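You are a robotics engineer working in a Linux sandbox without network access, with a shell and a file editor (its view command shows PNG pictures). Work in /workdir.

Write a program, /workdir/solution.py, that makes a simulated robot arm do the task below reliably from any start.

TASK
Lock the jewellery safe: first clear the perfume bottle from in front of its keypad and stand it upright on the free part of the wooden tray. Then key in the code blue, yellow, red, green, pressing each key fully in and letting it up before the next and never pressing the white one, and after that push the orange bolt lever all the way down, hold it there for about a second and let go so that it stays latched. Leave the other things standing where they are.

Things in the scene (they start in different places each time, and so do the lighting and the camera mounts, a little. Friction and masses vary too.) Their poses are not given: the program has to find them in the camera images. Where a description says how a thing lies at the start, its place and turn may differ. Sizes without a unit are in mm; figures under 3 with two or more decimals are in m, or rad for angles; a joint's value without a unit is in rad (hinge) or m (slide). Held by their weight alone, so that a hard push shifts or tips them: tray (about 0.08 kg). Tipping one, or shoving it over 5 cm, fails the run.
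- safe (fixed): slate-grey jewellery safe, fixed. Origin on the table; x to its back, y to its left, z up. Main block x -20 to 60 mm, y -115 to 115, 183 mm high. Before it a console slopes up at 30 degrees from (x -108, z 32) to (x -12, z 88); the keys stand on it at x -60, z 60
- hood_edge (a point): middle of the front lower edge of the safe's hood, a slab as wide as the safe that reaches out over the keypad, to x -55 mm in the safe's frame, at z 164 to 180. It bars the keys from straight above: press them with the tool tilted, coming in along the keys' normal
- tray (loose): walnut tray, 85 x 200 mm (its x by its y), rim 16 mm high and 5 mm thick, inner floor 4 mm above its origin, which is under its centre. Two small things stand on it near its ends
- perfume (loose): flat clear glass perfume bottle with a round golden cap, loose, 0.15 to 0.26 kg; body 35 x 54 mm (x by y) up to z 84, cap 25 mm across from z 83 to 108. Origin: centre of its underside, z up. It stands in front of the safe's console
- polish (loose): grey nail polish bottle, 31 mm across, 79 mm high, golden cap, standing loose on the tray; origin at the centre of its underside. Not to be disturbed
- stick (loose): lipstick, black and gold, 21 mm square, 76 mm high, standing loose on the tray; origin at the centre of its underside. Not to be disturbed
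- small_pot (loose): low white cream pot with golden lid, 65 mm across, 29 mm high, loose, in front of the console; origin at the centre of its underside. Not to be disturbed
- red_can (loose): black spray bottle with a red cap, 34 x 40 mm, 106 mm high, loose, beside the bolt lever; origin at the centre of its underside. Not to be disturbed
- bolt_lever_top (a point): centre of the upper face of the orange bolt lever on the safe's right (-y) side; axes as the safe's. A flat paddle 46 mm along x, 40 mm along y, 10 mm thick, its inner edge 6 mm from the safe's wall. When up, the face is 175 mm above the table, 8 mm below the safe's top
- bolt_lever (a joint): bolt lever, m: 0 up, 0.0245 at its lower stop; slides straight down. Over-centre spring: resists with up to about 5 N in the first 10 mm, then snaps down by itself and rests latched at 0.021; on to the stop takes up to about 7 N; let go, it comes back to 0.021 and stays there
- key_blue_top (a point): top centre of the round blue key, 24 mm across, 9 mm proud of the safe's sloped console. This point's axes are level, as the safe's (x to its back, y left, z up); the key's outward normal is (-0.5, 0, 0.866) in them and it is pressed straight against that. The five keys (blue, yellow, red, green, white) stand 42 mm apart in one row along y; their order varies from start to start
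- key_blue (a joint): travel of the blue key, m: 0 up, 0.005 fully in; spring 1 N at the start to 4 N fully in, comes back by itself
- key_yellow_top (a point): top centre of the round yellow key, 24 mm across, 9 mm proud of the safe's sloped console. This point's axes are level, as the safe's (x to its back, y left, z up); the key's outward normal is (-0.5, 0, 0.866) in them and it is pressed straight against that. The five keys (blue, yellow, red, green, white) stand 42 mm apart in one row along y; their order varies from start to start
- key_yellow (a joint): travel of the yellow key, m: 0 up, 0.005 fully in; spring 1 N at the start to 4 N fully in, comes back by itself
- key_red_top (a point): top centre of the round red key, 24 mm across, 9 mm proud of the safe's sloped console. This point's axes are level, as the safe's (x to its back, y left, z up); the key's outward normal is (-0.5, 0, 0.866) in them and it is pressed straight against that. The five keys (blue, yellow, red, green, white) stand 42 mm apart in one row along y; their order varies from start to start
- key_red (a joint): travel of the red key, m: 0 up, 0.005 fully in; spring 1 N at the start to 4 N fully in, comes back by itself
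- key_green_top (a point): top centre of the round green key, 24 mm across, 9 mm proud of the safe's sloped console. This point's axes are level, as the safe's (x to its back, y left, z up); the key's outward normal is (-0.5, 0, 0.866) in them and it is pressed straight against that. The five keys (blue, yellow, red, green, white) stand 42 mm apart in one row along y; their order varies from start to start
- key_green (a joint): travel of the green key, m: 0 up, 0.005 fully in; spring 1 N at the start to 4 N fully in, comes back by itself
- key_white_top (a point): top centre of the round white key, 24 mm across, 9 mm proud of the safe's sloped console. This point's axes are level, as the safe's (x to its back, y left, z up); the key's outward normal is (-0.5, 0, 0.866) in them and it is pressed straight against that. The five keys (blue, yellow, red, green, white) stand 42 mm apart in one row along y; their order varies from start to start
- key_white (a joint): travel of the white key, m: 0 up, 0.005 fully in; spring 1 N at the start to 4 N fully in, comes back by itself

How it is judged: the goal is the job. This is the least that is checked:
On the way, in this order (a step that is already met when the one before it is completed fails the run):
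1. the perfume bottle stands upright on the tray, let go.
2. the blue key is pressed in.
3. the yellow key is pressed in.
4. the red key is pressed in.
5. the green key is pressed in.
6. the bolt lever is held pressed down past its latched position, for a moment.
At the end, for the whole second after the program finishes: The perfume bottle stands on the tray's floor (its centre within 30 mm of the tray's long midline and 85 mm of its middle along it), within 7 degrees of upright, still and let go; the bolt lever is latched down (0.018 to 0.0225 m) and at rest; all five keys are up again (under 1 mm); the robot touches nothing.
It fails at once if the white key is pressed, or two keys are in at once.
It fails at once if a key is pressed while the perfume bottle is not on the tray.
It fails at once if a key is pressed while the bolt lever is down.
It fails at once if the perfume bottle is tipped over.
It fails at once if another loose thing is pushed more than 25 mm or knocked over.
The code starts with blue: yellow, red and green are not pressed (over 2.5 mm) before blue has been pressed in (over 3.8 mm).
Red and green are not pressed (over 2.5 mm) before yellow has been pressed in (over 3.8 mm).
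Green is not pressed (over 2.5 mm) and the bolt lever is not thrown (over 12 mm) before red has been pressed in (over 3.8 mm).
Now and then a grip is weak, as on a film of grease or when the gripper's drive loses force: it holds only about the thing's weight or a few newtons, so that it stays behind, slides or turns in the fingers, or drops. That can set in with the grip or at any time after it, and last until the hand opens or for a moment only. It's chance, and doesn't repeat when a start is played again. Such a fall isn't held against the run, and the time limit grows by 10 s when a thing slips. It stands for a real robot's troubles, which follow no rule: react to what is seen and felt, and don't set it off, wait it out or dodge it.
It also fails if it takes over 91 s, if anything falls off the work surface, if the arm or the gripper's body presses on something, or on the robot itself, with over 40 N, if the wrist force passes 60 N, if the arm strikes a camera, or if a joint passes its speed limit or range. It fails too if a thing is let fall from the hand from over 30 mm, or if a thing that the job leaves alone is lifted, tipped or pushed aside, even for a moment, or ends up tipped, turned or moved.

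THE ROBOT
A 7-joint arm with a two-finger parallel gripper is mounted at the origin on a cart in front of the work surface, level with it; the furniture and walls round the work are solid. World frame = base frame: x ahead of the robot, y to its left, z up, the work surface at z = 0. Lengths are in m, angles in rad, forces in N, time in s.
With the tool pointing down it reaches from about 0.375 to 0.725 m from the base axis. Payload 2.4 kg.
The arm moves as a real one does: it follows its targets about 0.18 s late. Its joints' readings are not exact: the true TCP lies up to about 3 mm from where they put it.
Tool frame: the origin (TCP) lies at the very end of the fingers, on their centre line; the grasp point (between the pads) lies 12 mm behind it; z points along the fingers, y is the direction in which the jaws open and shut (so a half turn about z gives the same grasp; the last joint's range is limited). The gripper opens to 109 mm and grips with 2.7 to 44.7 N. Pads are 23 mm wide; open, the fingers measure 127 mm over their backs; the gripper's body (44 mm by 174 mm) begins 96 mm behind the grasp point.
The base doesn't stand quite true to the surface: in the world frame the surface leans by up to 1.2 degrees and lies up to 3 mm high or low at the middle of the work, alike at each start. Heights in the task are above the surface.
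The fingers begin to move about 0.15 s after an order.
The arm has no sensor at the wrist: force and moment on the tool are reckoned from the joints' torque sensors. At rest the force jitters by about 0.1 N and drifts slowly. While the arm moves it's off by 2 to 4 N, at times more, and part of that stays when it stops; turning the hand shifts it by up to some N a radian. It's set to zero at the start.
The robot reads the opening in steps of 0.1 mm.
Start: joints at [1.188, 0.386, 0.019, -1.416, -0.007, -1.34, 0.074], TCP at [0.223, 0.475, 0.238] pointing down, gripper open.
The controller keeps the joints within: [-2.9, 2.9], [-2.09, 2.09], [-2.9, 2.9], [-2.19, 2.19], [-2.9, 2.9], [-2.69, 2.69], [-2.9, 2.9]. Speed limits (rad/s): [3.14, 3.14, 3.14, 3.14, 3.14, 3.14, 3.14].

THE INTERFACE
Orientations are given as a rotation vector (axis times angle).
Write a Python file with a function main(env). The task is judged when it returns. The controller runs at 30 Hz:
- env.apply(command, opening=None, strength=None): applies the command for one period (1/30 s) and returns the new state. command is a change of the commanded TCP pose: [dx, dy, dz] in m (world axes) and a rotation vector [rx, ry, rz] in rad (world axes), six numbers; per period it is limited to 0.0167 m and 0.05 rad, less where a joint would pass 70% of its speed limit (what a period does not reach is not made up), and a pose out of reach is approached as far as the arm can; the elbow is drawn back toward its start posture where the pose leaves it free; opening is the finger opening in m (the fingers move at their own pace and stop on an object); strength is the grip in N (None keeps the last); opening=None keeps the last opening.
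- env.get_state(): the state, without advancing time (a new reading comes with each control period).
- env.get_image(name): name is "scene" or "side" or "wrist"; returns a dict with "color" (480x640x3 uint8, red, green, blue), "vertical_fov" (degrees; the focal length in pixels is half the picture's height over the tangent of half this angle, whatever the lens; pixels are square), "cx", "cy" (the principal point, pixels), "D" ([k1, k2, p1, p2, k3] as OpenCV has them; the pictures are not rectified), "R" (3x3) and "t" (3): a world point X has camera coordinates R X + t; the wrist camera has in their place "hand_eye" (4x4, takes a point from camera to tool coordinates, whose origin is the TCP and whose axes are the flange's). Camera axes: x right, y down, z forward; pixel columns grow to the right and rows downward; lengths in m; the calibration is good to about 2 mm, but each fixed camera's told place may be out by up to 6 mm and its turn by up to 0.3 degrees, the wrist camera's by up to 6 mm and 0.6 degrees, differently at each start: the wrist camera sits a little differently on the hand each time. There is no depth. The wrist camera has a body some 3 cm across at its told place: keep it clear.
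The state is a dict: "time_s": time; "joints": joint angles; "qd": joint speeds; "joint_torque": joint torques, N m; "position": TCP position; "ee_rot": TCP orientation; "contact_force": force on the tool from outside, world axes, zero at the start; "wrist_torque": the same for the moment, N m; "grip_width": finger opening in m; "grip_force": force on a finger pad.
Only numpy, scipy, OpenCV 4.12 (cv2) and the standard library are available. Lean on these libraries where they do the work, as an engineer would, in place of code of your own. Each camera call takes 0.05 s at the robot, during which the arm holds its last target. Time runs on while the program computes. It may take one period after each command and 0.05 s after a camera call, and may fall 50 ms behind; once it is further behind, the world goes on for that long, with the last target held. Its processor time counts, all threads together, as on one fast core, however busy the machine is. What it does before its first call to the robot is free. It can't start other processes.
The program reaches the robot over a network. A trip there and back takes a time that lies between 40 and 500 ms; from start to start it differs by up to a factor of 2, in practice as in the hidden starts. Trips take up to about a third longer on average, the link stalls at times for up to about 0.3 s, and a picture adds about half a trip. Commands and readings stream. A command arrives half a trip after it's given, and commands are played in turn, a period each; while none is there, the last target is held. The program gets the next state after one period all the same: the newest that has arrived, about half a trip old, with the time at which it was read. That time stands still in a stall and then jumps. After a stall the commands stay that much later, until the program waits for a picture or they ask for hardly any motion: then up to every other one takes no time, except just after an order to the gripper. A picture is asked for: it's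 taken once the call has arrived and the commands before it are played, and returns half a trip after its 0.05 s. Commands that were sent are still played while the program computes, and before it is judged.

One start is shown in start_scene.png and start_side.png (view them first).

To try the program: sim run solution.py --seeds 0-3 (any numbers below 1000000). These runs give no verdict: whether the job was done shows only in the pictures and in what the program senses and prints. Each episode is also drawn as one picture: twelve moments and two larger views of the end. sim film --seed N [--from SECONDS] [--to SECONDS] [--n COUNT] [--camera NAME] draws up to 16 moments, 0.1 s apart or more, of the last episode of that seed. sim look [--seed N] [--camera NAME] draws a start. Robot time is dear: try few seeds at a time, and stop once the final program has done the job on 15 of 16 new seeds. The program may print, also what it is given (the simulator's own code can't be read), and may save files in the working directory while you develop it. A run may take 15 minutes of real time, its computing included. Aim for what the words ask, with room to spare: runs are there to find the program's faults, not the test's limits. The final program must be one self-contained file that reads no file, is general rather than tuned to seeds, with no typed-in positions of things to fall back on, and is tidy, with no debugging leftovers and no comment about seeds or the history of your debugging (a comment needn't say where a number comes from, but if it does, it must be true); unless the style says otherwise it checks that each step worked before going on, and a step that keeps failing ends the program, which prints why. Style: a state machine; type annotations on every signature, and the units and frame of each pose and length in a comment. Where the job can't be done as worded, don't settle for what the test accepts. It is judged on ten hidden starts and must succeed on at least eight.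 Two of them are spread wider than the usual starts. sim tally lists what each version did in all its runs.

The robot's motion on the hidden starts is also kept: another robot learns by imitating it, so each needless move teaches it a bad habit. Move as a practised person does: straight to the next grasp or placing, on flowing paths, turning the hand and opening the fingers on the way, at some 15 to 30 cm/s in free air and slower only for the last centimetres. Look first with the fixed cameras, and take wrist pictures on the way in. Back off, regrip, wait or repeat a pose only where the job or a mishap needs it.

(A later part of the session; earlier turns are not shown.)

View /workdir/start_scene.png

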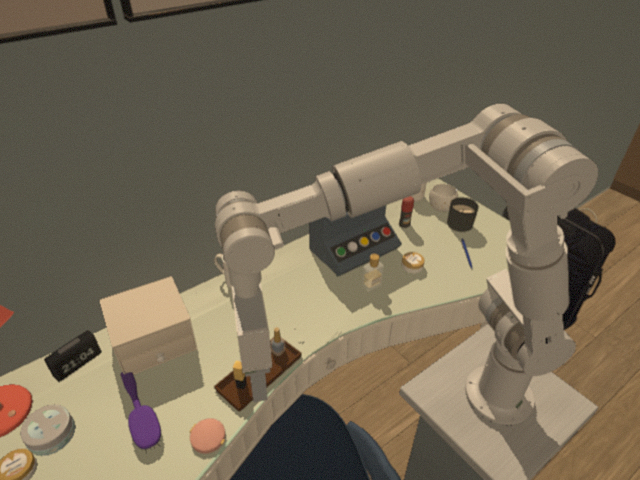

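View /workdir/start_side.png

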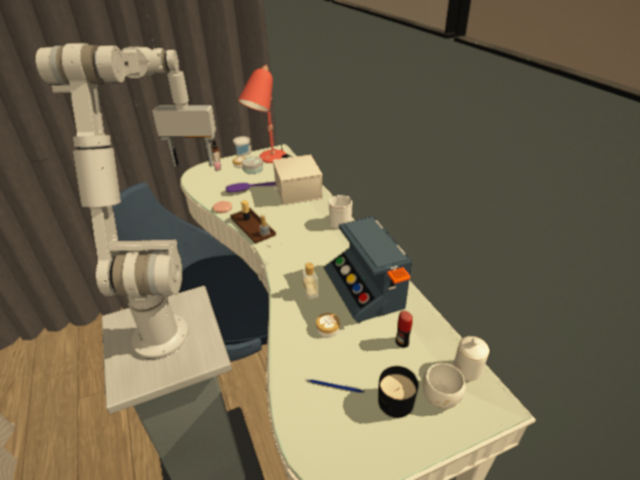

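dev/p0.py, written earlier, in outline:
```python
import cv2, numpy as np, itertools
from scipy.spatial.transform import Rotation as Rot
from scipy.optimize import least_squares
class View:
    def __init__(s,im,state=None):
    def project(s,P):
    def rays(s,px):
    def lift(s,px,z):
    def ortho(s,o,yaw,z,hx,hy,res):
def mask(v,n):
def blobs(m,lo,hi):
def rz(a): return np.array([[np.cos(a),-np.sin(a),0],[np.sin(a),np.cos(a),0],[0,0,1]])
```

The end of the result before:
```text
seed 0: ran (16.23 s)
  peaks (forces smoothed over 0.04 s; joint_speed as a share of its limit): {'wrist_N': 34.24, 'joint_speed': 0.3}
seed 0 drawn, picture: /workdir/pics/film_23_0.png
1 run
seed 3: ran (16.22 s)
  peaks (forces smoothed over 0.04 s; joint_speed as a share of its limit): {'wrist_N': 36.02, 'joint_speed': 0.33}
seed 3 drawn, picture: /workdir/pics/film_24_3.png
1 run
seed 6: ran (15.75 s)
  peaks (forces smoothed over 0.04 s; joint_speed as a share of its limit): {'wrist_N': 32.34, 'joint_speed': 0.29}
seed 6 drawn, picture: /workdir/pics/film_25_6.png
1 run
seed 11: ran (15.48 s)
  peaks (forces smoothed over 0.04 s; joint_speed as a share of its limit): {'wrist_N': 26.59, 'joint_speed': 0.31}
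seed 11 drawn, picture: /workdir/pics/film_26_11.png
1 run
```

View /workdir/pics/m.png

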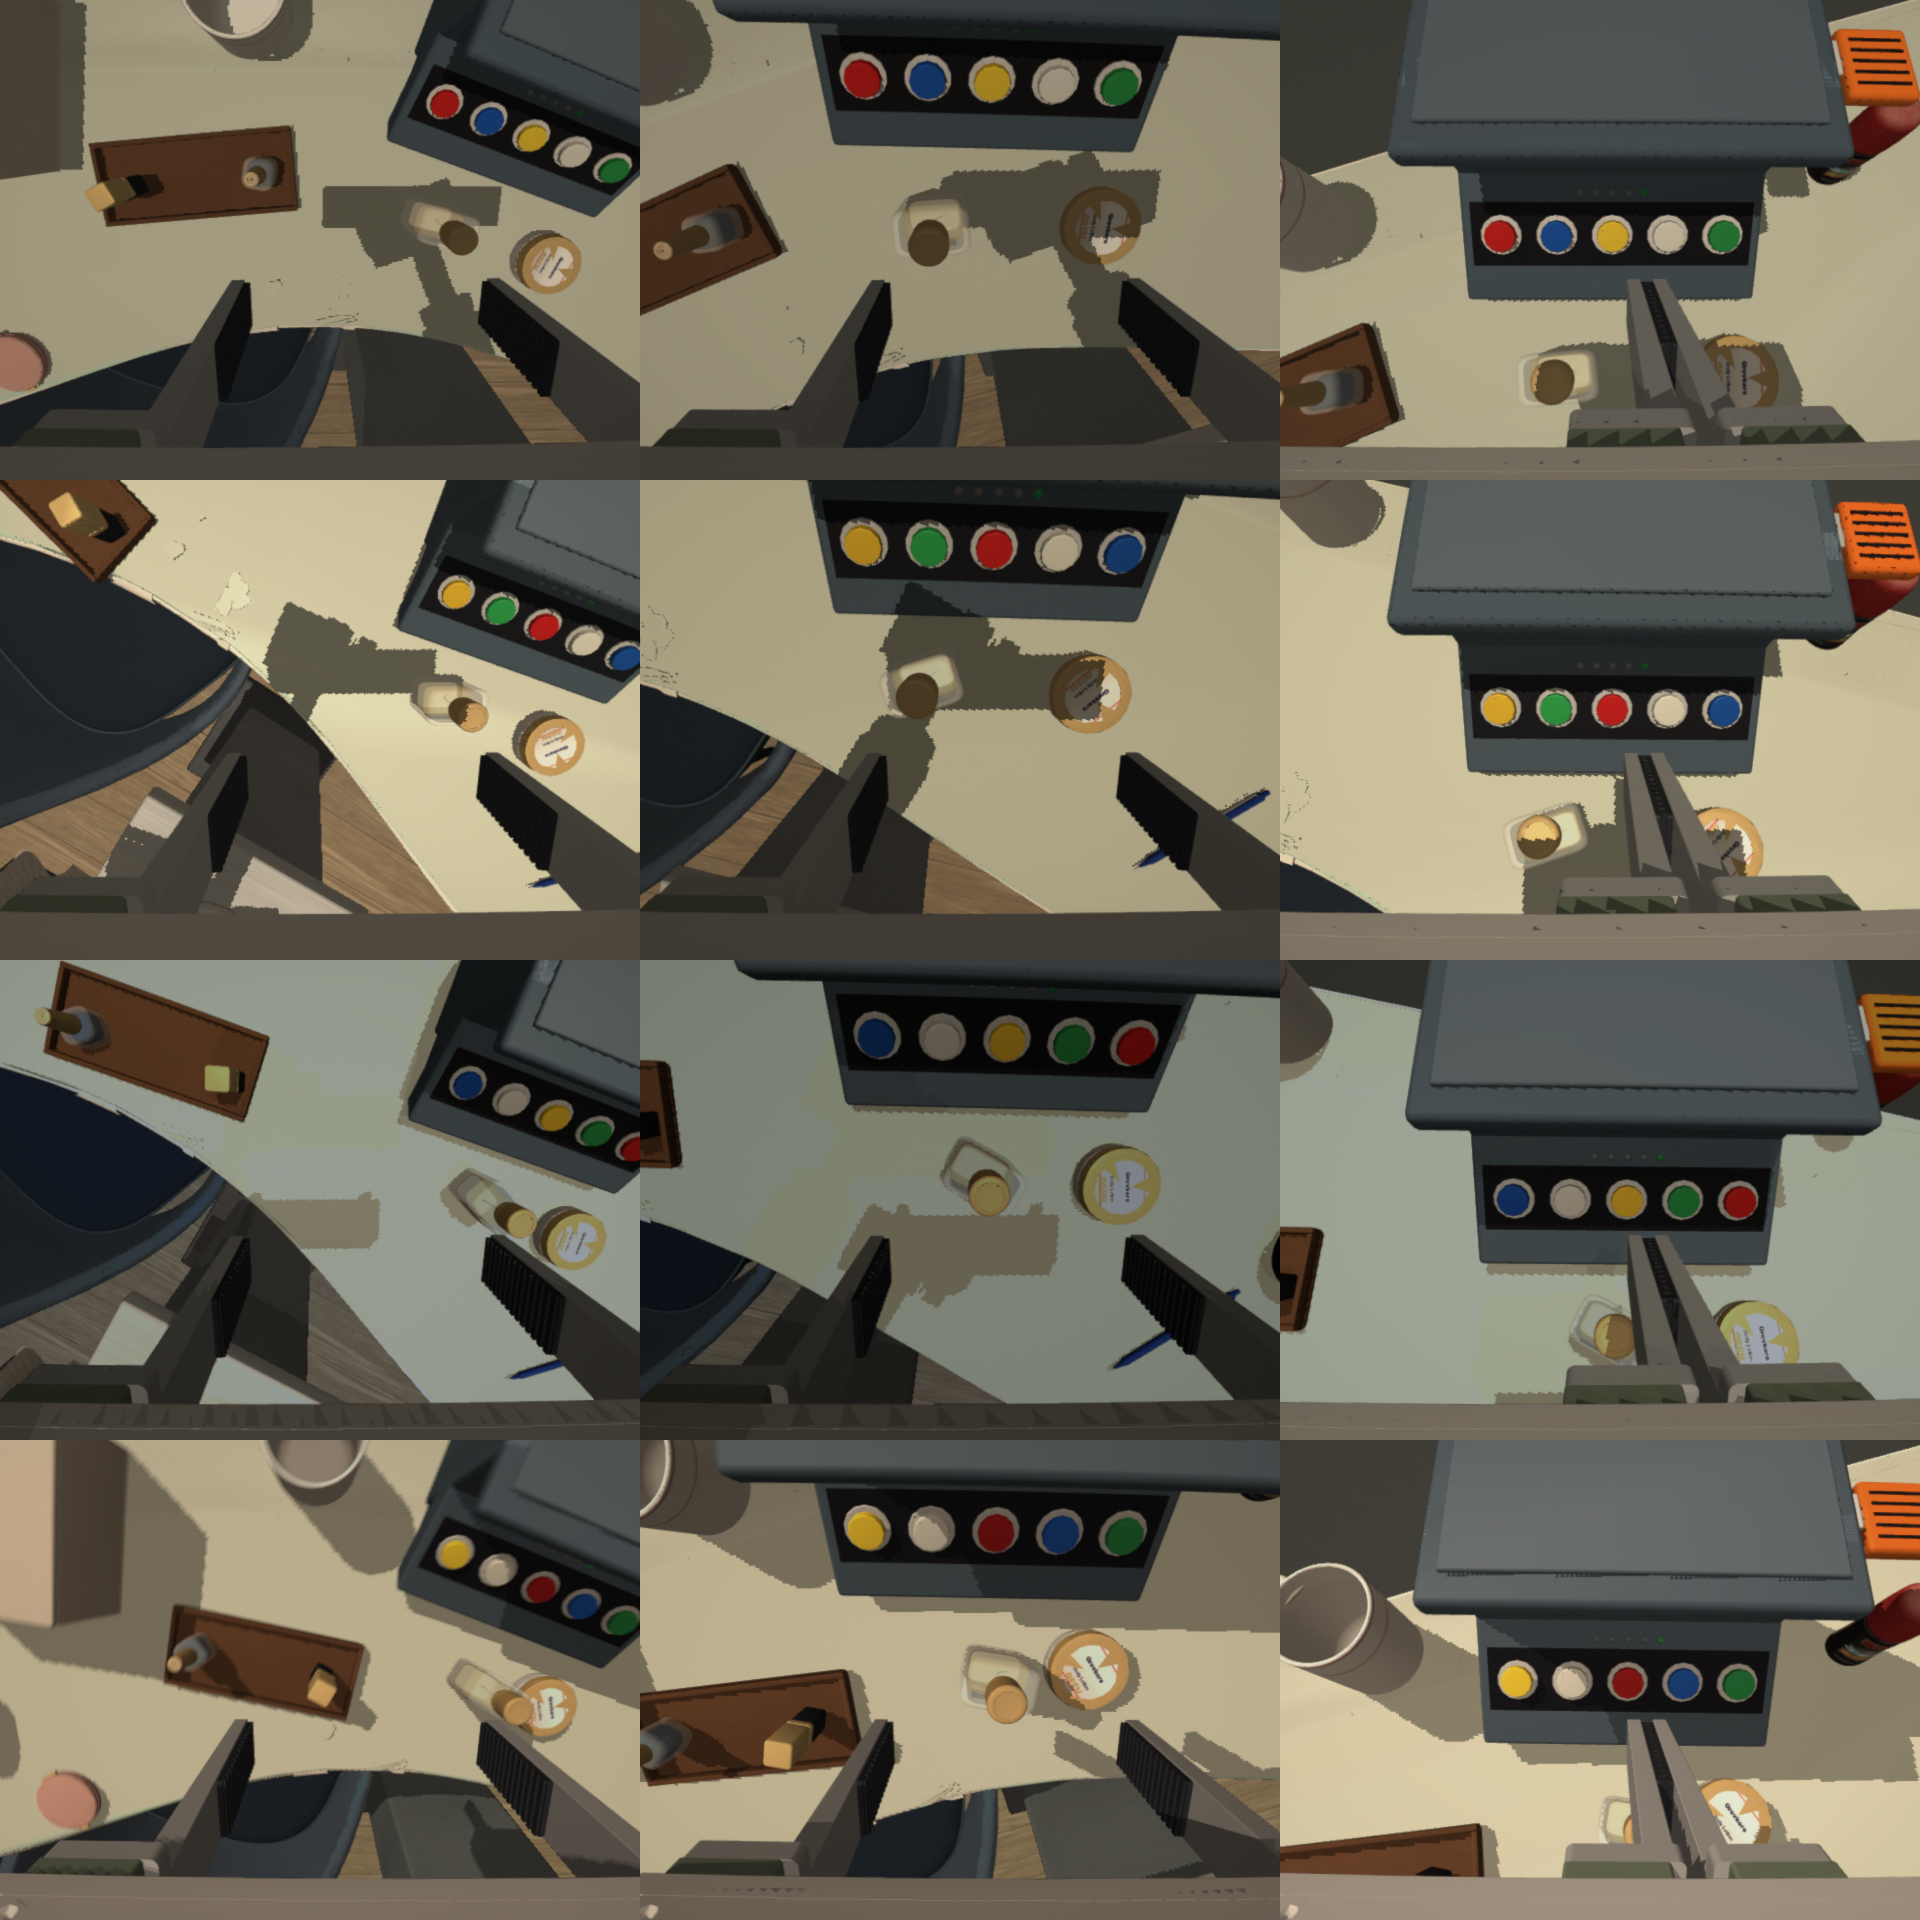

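```bash
cd /workdir; cat > dev/l.py <<'E'
import pickle,numpy as np,cv2,sys
sys.path.insert(0,'dev')
from p0 import *
np.set_printoptions(precision=1,suppress=True,linewidth=200)
log,p=pickle.load(open(f'data/ex_0.pkl','rb'))
for i,(c,r,s) in enumerate(log):
    if (i%6==0 or (i>len(log)-75 and i%2==0)): print(i,round(s['time_s'],2),c*1000,(s['position']-c)*1000,np.degrees((Rot.from_rotvec(s['ee_rot'])*Rot.from_rotvec(r).inv()).magnitude()).round(2),s['contact_force'],round(s['grip_width']*1000,1),round(s['grip_force'],1))
ims=[]
for sd in (0,3,6,11):
    log,p=pickle.load(open(f'data/ex_{sd}.pkl','rb'))
    for k in p: print(k,round(p[k][1]['time_s'],3),round(log[p[k][2]-1][2]['time_s'],3),round(log[p[k][2]][2]['time_s'],3),p[k][1]['position']*1000)
    v=View(*p['b2'][:2]); o=p['b2'][1]['position']
    yaw=np.arctan2(*Rot.from_rotvec(p['b2'][1]['ee_rot']).as_matrix()[1::-1,0])
    ims.append(np.vstack([View(*p[k][:2]).ortho(o,yaw,.08,.06,.08,.00033) for k in('a','a2','b','b2')]))
cv2.imwrite('pics/m.png',np.hstack(ims)[:,:,::-1])
E
python3 dev/l.py
```

View /workdir/pics/m.png

```text
0 0.62 [222.3 476.2 236.9] [-0.4  0.5  0. ] 0.1 [ 0.  -0.6 -0. ] 108.9 0.0
6 0.82 [239.5 457.6 236.8] [-17.6  19.    0.1] 4.36 [-0.  -0.4 -0.1] 108.9 0.0
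12 1.02 [276.7 417.6 236.5] [-49.1  52.6   1. ] 12.13 [ 0.1  1.6 -0.4] 108.9 0.0
18 1.21 [326.  364.4 236.2] [-71.2  77.2   1.9] 17.9 [ 0.1  0.5 -0.6] 108.9 0.0
24 1.43 [379.8 306.4 235.8] [-77.3  84.7   2.3] 19.61 [ 1.5  0.4 -0.3] 108.9 0.0
30 1.61 [430.4 251.9 235.4] [-80.3  88.1   3.1] 20.4 [ 2.9 -1.1 -1.1] 108.9 0.0
36 1.82 [470.1 209.1 235.2] [-64.4  67.4   3. ] 15.86 [ 4.1 -2.2 -0. ] 108.9 0.0
42 2.02 [491.2 186.4 235. ] [-38.9  39.5   2.8] 9.51 [ 5.3 -2.6 -2.1] 108.9 0.0
48 2.48 [492.7 184.7 235. ] [ 0.2 -2.5  2.1] 0.21 [ 4.3 -4.9 -1.5] 108.9 0.0
54 2.67 [492.7 184.7 235. ] [ 0.4 -0.7  1.5] 0.18 [ 5.3 -4.8 -0.9] 108.9 0.0
60 2.88 [492.7 184.7 235. ] [1.2 0.2 0.8] 0.29 [ 4.8 -5.5 -1. ] 108.9 0.0
66 3.29 [490.7 178.2 230.9] [2.8 5.5 5.7] 0.94 [ 5.8 -5.  -0.9] 108.9 0.0
72 3.51 [481.9 150.1 213. ] [10.3 32.4 21.9] 4.36 [ 4.8 -3.4 -0.1] 108.9 0.0
78 3.71 [469.9 111.2 188.3] [16.3 52.  33.9] 7.13 [ 5.5 -4.5 -0.2] 108.9 0.0
84 3.91 [458.4  74.4 164.9] [17.3 53.4 35.2] 7.38 [ 5.2 -4.5 -0.7] 108.9 0.0
90 4.1 [451.7  52.7 151.1] [12.7 38.  25.9] 5.44 [ 4.9 -6.5 -0.7] 108.9 0.0
96 4.53 [451.2  51.  150. ] [ 0.7 -1.4  2.2] 0.27 [ 5.2 -7.1  0.7] 108.9 0.0
102 4.72 [451.2  51.  150. ] [ 0.6 -0.8  1.7] 0.18 [ 4.6 -6.6  0.2] 108.9 0.0
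108 4.92 [451.2  51.  150. ] [ 0.6 -0.7  1.6] 0.22 [ 4.6 -6.7 -0.3] 108.9 0.0
114 5.77 [453.5  50.1 150.2] [-1.6 -0.3  1.3] 1.42 [ 4.2 -7.1 -0.3] 108.9 0.0
120 5.95 [463.5  46.6 151.3] [-10.5   2.4   0.2] 7.22 [ 5.2 -7.3 -0.9] 104.8 0.0
126 6.17 [477.4  41.8 152.7] [-17.4   4.5  -0.7] 11.4 [ 5.4 -6.3  0.2] 74.9 0.0
132 6.37 [490.5  37.2 154.1] [-18.1   4.   -0.9] 11.82 [ 5.2 -6.7  0.9] 45.5 0.0
138 6.57 [498.2  34.5 154.9] [-12.4   1.9  -0.2] 8.15 [ 3.6 -6.5  1.3] 16.1 0.0
144 6.76 [498.8  34.3 155. ] [-3.5  1.4  2.1] 2.46 [ 2.4 -6.1  2. ] 0.4 0.0
150 6.97 [498.8  34.3 155. ] [0.1 1.  2.5] 0.22 [ 2.9 -6.3  3. ] 0.4 0.0
156 7.15 [498.8  34.3 155. ] [ 0.6 -0.3  2.1] 0.15 [ 2.9 -6.   3.1] 0.4 0.0
162 7.6 [497.3  32.2 159.1] [ 2.2  1.  -2.6] 0.23 [ 4.6 -6.   2.4] 0.4 0.0
168 7.8 [490.7  23.4 177. ] [  7.8   9.  -20. ] 0.37 [ 5.1 -5.6  2.1] 0.4 0.0
174 8.0 [481.7  11.1 201.7] [ 11.3  14.6 -32.4] 0.47 [ 4.2 -6.   2.7] 0.4 0.0
180 8.2 [473.1  -0.4 225.1] [ 12.4  15.7 -32.8] 0.38 [ 4.3 -6.7  3.1] 0.4 0.0
186 8.4 [468.1  -7.3 238.9] [  8.7  10.6 -22.3] 0.41 [ 3.4 -5.5  2.4] 0.4 0.0
192 8.59 [474.1 -10.  238.5] [-3.6  3.9 -4.2] 0.32 [ 4.2 -6.7  1.6] 0.4 0.0
198 8.8 [501.9 -19.8 232.2] [-31.2  10.6   8.5] 0.22 [ 4.2 -5.8  2.4] 0.4 0.0
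204 9.0 [540.3 -33.2 223.5] [-50.5  16.8  13.8] 0.2 [ 2.6 -6.8  3.5] 0.4 0.0
210 9.19 [576.6 -46.  215.3] [-54.1  18.3  15. ] 0.26 [ 3.9 -8.6  3.7] 0.4 0.0
216 9.39 [598.1 -53.5 210.4] [-37.8  12.4  11.5] 0.32 [ 3.  -6.1  2.3] 0.4 0.0
222 9.6 [599.8 -54.1 210. ] [-10.2  -1.    4.9] 0.46 [ 3.9 -8.7  3.1] 0.4 0.0
228 9.8 [599.8 -54.1 210. ] [-0.8 -2.4  2.3] 0.3 [ 4.3 -7.6  3.1] 0.4 0.0
234 10.23 [599.8 -54.1 208.4] [ 1.1 -0.9  3.1] 0.24 [ 4.1 -7.4  3.9] 0.4 0.0
240 10.44 [599.8 -54.1 206. ] [ 1.8 -0.8  5.4] 0.25 [ 4.  -6.6  3.8] 0.4 0.0
246 10.63 [599.8 -54.1 203.6] [ 1.2 -1.   5.6] 0.23 [ 4.5 -6.8  3.9] 0.4 0.0
252 10.84 [599.8 -54.1 201.2] [ 0.9 -1.1  5.9] 0.22 [ 4.2 -6.3  4.9] 0.4 0.0
258 11.03 [599.8 -54.1 198.8] [ 0.8 -1.1  5.7] 0.22 [ 4.6 -6.5  2.7] 0.4 0.0
264 11.24 [599.8 -54.1 196.4] [ 0.7 -1.1  5.2] 0.23 [ 3.3 -7.3  2. ] 0.4 0.0
270 11.44 [599.8 -54.1 194. ] [ 0.7 -1.1  5.1] 0.23 [ 3.4 -6.7  2.3] 0.4 0.0
276 11.63 [599.8 -54.1 191.6] [ 0.7 -1.1  5.2] 0.23 [ 3.6 -6.3  3.4] 0.4 0.0
282 11.83 [599.8 -54.1 189.2] [ 0.7 -1.1  5.2] 0.23 [ 5.  -6.6  2.6] 0.4 0.0
288 12.03 [599.8 -54.1 186.8] [ 0.7 -1.1  5.3] 0.23 [ 5.1 -7.6  2.2] 0.4 0.0
294 12.24 [599.8 -54.1 184.4] [ 0.7 -1.1  5.1] 0.23 [ 4.5 -6.3  3.1] 0.4 0.0
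298 12.36 [599.8 -54.1 182.8] [ 0.7 -1.1  5.3] 0.23 [ 3.7 -5.7  3.8] 0.4 0.0
300 12.43 [599.8 -54.1 182. ] [ 0.7 -1.1  5.2] 0.23 [ 3.9 -6.   3.1] 0.4 0.0
302 12.5 [599.8 -54.1 181.2] [ 0.7 -1.1  5.2] 0.23 [ 5.3 -6.1  3.6] 0.4 0.0
304 12.57 [599.8 -54.1 180.4] [ 0.7 -1.1  5.1] 0.23 [ 4.9 -5.8  3.6] 0.4 0.0
306 12.64 [599.8 -54.1 179.6] [ 0.7 -1.1  5.1] 0.23 [ 4.7 -5.9  3.4] 0.4 0.0
308 12.71 [599.8 -54.1 178.8] [ 0.7 -1.1  5.1] 0.23 [ 5.  -6.   3.3] 0.4 0.0
310 12.77 [599.8 -54.1 178. ] [ 0.7 -1.1  5.2] 0.23 [ 5.2 -5.3  3.4] 0.4 0.0
312 12.84 [599.8 -54.1 177.2] [ 0.7 -1.1  5.1] 0.23 [ 5.4 -6.   3.5] 0.4 0.0
314 12.9 [599.8 -54.1 176.4] [ 0.7 -1.1  5.2] 0.23 [ 5.  -6.6  3.6] 0.4 0.0
316 12.97 [599.8 -54.1 175.6] [ 0.8 -1.1  5.2] 0.23 [ 3.7 -6.9  6.7] 0.4 1.6
318 13.04 [599.8 -54.1 174.8] [ 0.8 -1.1  5.9] 0.3 [ 1.1 -7.1 10.4] 0.4 3.4
320 13.11 [599.8 -54.1 174. ] [ 0.9 -1.1  6.6] 0.33 [-1.4 -6.5 14.3] 0.4 5.3
322 13.17 [599.8 -54.1 174. ] [ 0.9 -1.1  6.5] 0.35 [-4.  -6.1 17.7] 0.4 7.0
324 13.24 [599.8 -54.1 174. ] [ 0.9 -1.1  6.5] 0.4 [-5.5 -6.2 19.4] 0.4 7.9
326 13.3 [599.8 -54.1 174. ] [ 1.  -1.1  6.4] 0.42 [-8.4 -5.6 22.9] 0.4 9.8
328 13.38 [599.8 -54.1 174. ] [ 1.  -1.2  6.3] 0.44 [-11.   -4.6  26.2] 0.4 11.4
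330 13.44 [599.8 -54.1 174. ] [ 1.  -1.2  6.3] 0.44 [-12.3  -3.9  27. ] 0.4 11.7
332 13.5 [599.8 -54.1 174. ] [ 1.  -1.2  6.3] 0.45 [-12.7  -3.7  27.9] 0.4 12.1
334 13.57 [599.8 -54.1 174. ] [ 1.  -1.2  6.3] 0.46 [-13.   -3.7  28.2] 0.4 12.3
336 13.63 [599.8 -54.1 174. ] [ 1.  -1.2  6.3] 0.46 [-13.2  -3.7  28.6] 0.4 12.5
338 13.71 [599.8 -54.1 174. ] [ 1.  -1.2  6.3] 0.46 [-13.6  -3.6  29.2] 0.4 12.8
340 13.76 [599.8 -54.1 174. ] [ 1.  -1.2  6.2] 0.46 [-13.8  -3.3  29.4] 0.4 13.0
342 13.84 [599.8 -54.1 174.4] [ 1.  -1.2  5.8] 0.46 [-14.3  -3.1  30.2] 0.4 13.3
344 13.9 [599.8 -54.1 177.1] [ 1.  -1.2  3.1] 0.46 [-14.8  -2.8  30.8] 0.4 13.6
346 13.97 [599.8 -54.1 181.8] [ 1.  -1.2 -1.6] 0.47 [-15.5  -2.6  31.5] 0.4 13.9
348 14.04 [599.8 -54.1 187.5] [ 1.  -1.2 -7.3] 0.47 [-15.8  -2.3  31.8] 0.4 14.1
350 14.1 [599.8 -54.1 193.4] [  1.   -1.2 -13.1] 0.47 [-12.3  -3.6  27.7] 0.4 11.9
352 14.17 [599.8 -54.1 198.7] [  0.8  -1.  -18.2] 0.45 [-2.1 -7.4 15.7] 0.4 5.9
354 14.24 [599.8 -54.1 202.5] [  0.   -1.6 -21.4] 0.34 [ 4.1 -7.1  3.3] 0.4 0.0
356 14.31 [599.8 -54.1 204. ] [ -1.2  -1.5 -20.2] 0.5 [ 3.8 -6.4  1.9] 0.4 0.0
358 14.37 [599.8 -54.1 204. ] [ -0.7  -1.2 -15.2] 0.44 [ 4.4 -6.5  2.3] 0.4 0.0
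360 14.43 [599.8 -54.1 204. ] [-0.1 -1.  -9.2] 0.35 [ 4.5 -7.7  2. ] 0.4 0.0
362 14.51 [599.8 -54.1 204. ] [ 0.4 -0.7 -3.8] 0.27 [ 4.1 -7.   3.4] 0.4 0.0
364 14.57 [599.8 -54.1 204. ] [ 0.5 -0.3 -1.4] 0.24 [ 3.3 -7.4  2.1] 0.4 0.0
366 14.64 [599.8 -54.1 204. ] [0.5 0.1 0. ] 0.21 [ 4.2 -7.6  1.1] 0.4 0.0
368 14.69 [599.8 -54.1 204. ] [0.5 0.4 0.4] 0.19 [ 4.4 -6.6  0.9] 0.4 0.0
370 14.77 [599.8 -54.1 204. ] [0.6 0.7 0.8] 0.22 [ 4.4 -6.5  1.3] 0.4 0.0
scene 0.158 14.808 0.617 [221.9 476.6 236.9]
side 0.367 14.808 0.617 [221.9 476.6 236.9]
w0 0.592 14.808 0.617 [221.9 476.6 236.9]
a 2.342 2.075 2.375 [490.8 182.5 237.6]
a2 3.175 2.933 3.208 [493.6 183.9 236.4]
b 4.383 4.175 4.417 [452.5  53.  154.4]
b2 5.225 4.992 5.667 [451.8  49.9 151.6]
scene2 5.417 4.992 5.667 [451.8  49.8 151.6]
side2 5.633 4.992 5.667 [451.8  49.9 151.6]
c 7.458 7.225 7.492 [499.5  33.3 156.6]
d 10.108 9.867 10.125 [600.7 -55.  211.5]
scene 0.15 14.758 0.583 [221.9 476.6 236.9]
side 0.35 14.758 0.583 [221.9 476.6 236.9]
w0 0.55 14.758 0.583 [221.9 476.6 236.9]
a 2.258 2.05 2.292 [376.5  39.8 236.9]
a2 3.083 2.858 3.108 [379.6  34.7 236.6]
b 4.283 4.075 4.317 [418.6 -96.6 153.8]
b2 5.1 4.883 5.517 [422.6 -98.2 151.6]
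scene2 5.283 4.883 5.517 [422.2 -98.7 151.6]
side2 5.475 4.883 5.517 [422.1 -98.8 151.6]
c 7.3 7.092 7.317 [470.6 -84.4 156.7]
d 9.967 9.7 9.992 [604.4 -99.  211.6]
scene 0.117 14.3 0.45 [221.9 476.6 236.9]
side 0.275 14.3 0.45 [221.9 476.6 236.9]
w0 0.408 14.3 0.45 [221.9 476.6 236.9]
a 2.267 1.917 2.3 [416.8  20.  236.6]
a2 3.025 2.858 3.05 [421.2  12.1 236.7]
b 4.183 4.025 4.225 [ 454.7 -119.9  154.5]
b2 4.942 4.792 5.258 [ 458.7 -122.4  151.5]
scene2 5.083 4.792 5.258 [ 458.3 -122.9  151.6]
side2 5.225 4.792 5.258 [ 458.1 -123.1  151.6]
c 6.983 6.833 7.017 [ 507.3 -110.2  156.5]
d 9.533 9.392 9.567 [ 640.2 -130.2  211.7]
scene 0.108 14.042 0.4 [221.9 476.6 236.9]
side 0.25 14.042 0.4 [221.9 476.6 236.9]
w0 0.383 14.042 0.4 [221.9 476.6 236.9]
a 2.025 1.875 2.058 [494.1 240.7 237.6]
a2 2.775 2.625 2.808 [498.5 240.9 236.3]
b 4.117 3.717 4.142 [457.5 108.5 152.6]
b2 4.867 4.717 5.175 [456.9 106.8 151.6]
scene2 5.0 4.717 5.175 [456.9 106.7 151.6]
side2 5.142 4.717 5.175 [456.9 106.7 151.6]
c 6.883 6.742 6.917 [504.5  90.3 156.6]
d 9.442 9.292 9.475 [605.7   2.2 211.6]
```

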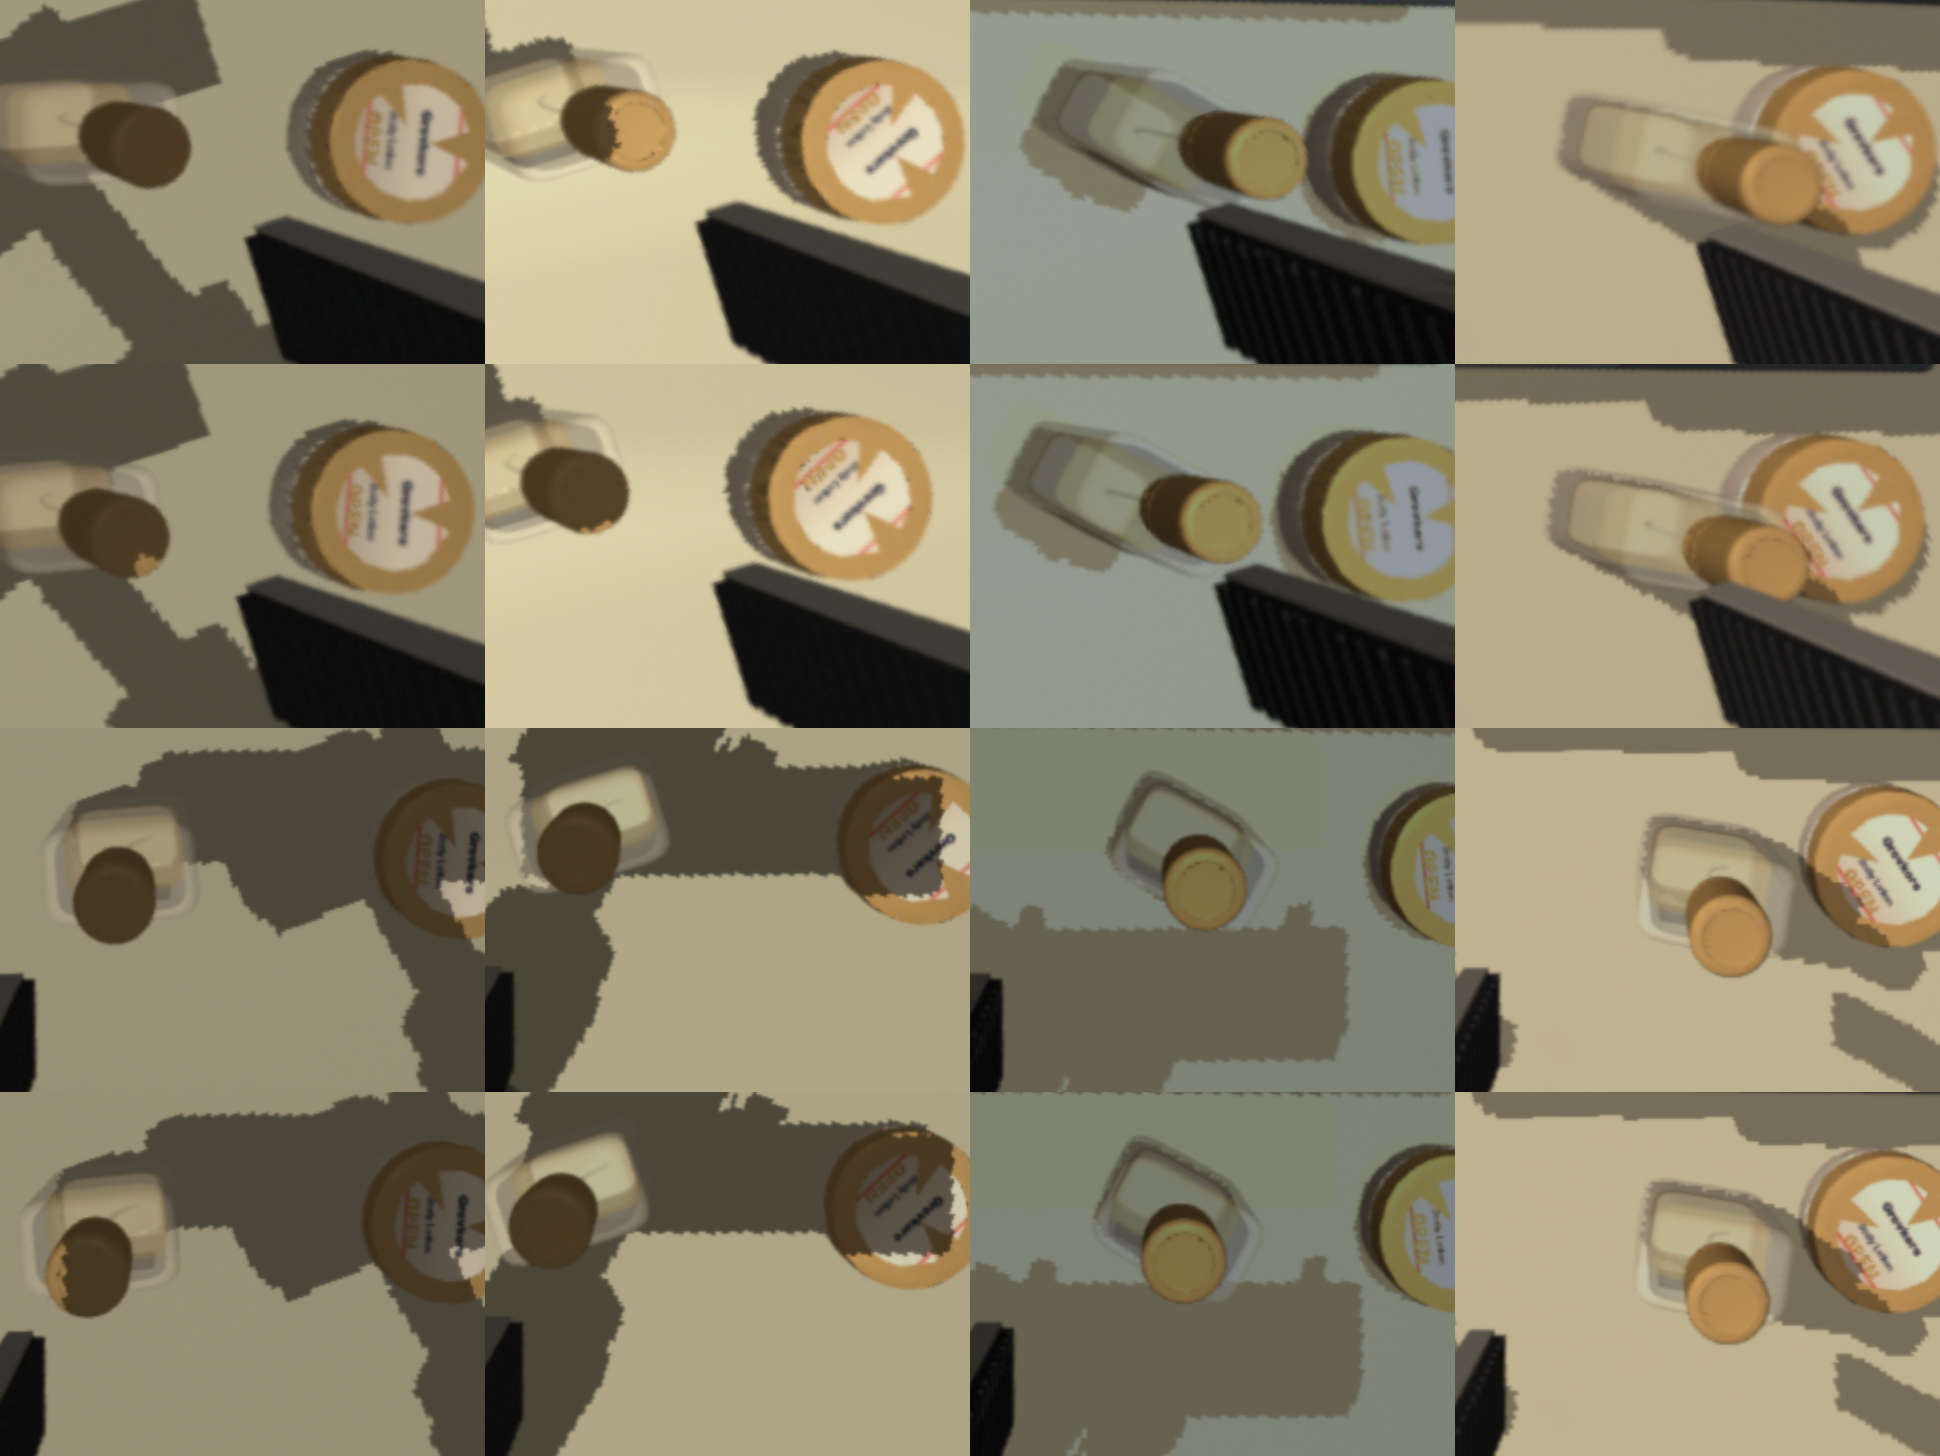

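```bash
cd /workdir; cat > dev/f.py <<'E'
import pickle,numpy as np,cv2,sys
sys.path.insert(0,'dev')
from p0 import *
np.set_printoptions(precision=1,suppress=True,linewidth=200)
rows=[]
for sd in (0,3,6,11):
    log,p=pickle.load(open(f'data/ex_{sd}.pkl','rb'))
    r=[]
    for k,xs in (('b2',(190,460)),('c',(310,))):
        v=View(p[k][0],dict(position=np.zeros(3),ee_rot=np.zeros(3)));w=p[k][1]['grip_width']/2
        im=(255*(v.rgb/255.)**.5).astype(np.uint8)
        im=cv2.resize(im,None,fx=4,fy=4,interpolation=cv2.INTER_CUBIC)
        for s in(-1,1):
            P=[[.0115,s*w,0],[-.0115,s*w,0],[-.0115,s*w,-.045],[.0115,s*w,-.045]]
            cv2.polylines(im,[((v.project(P)+.5)*4).astype(np.int32)],True,(255,0,0),1)
        for x in xs: r.append(im[250*4:410*4,x*4:(x+130)*4])
    rows.append(np.hstack(r))
cv2.imwrite('pics/m.png',np.vstack(rows[:3])[:,:,::-1])
E
python3 dev/f.py
```

View /workdir/pics/m.png

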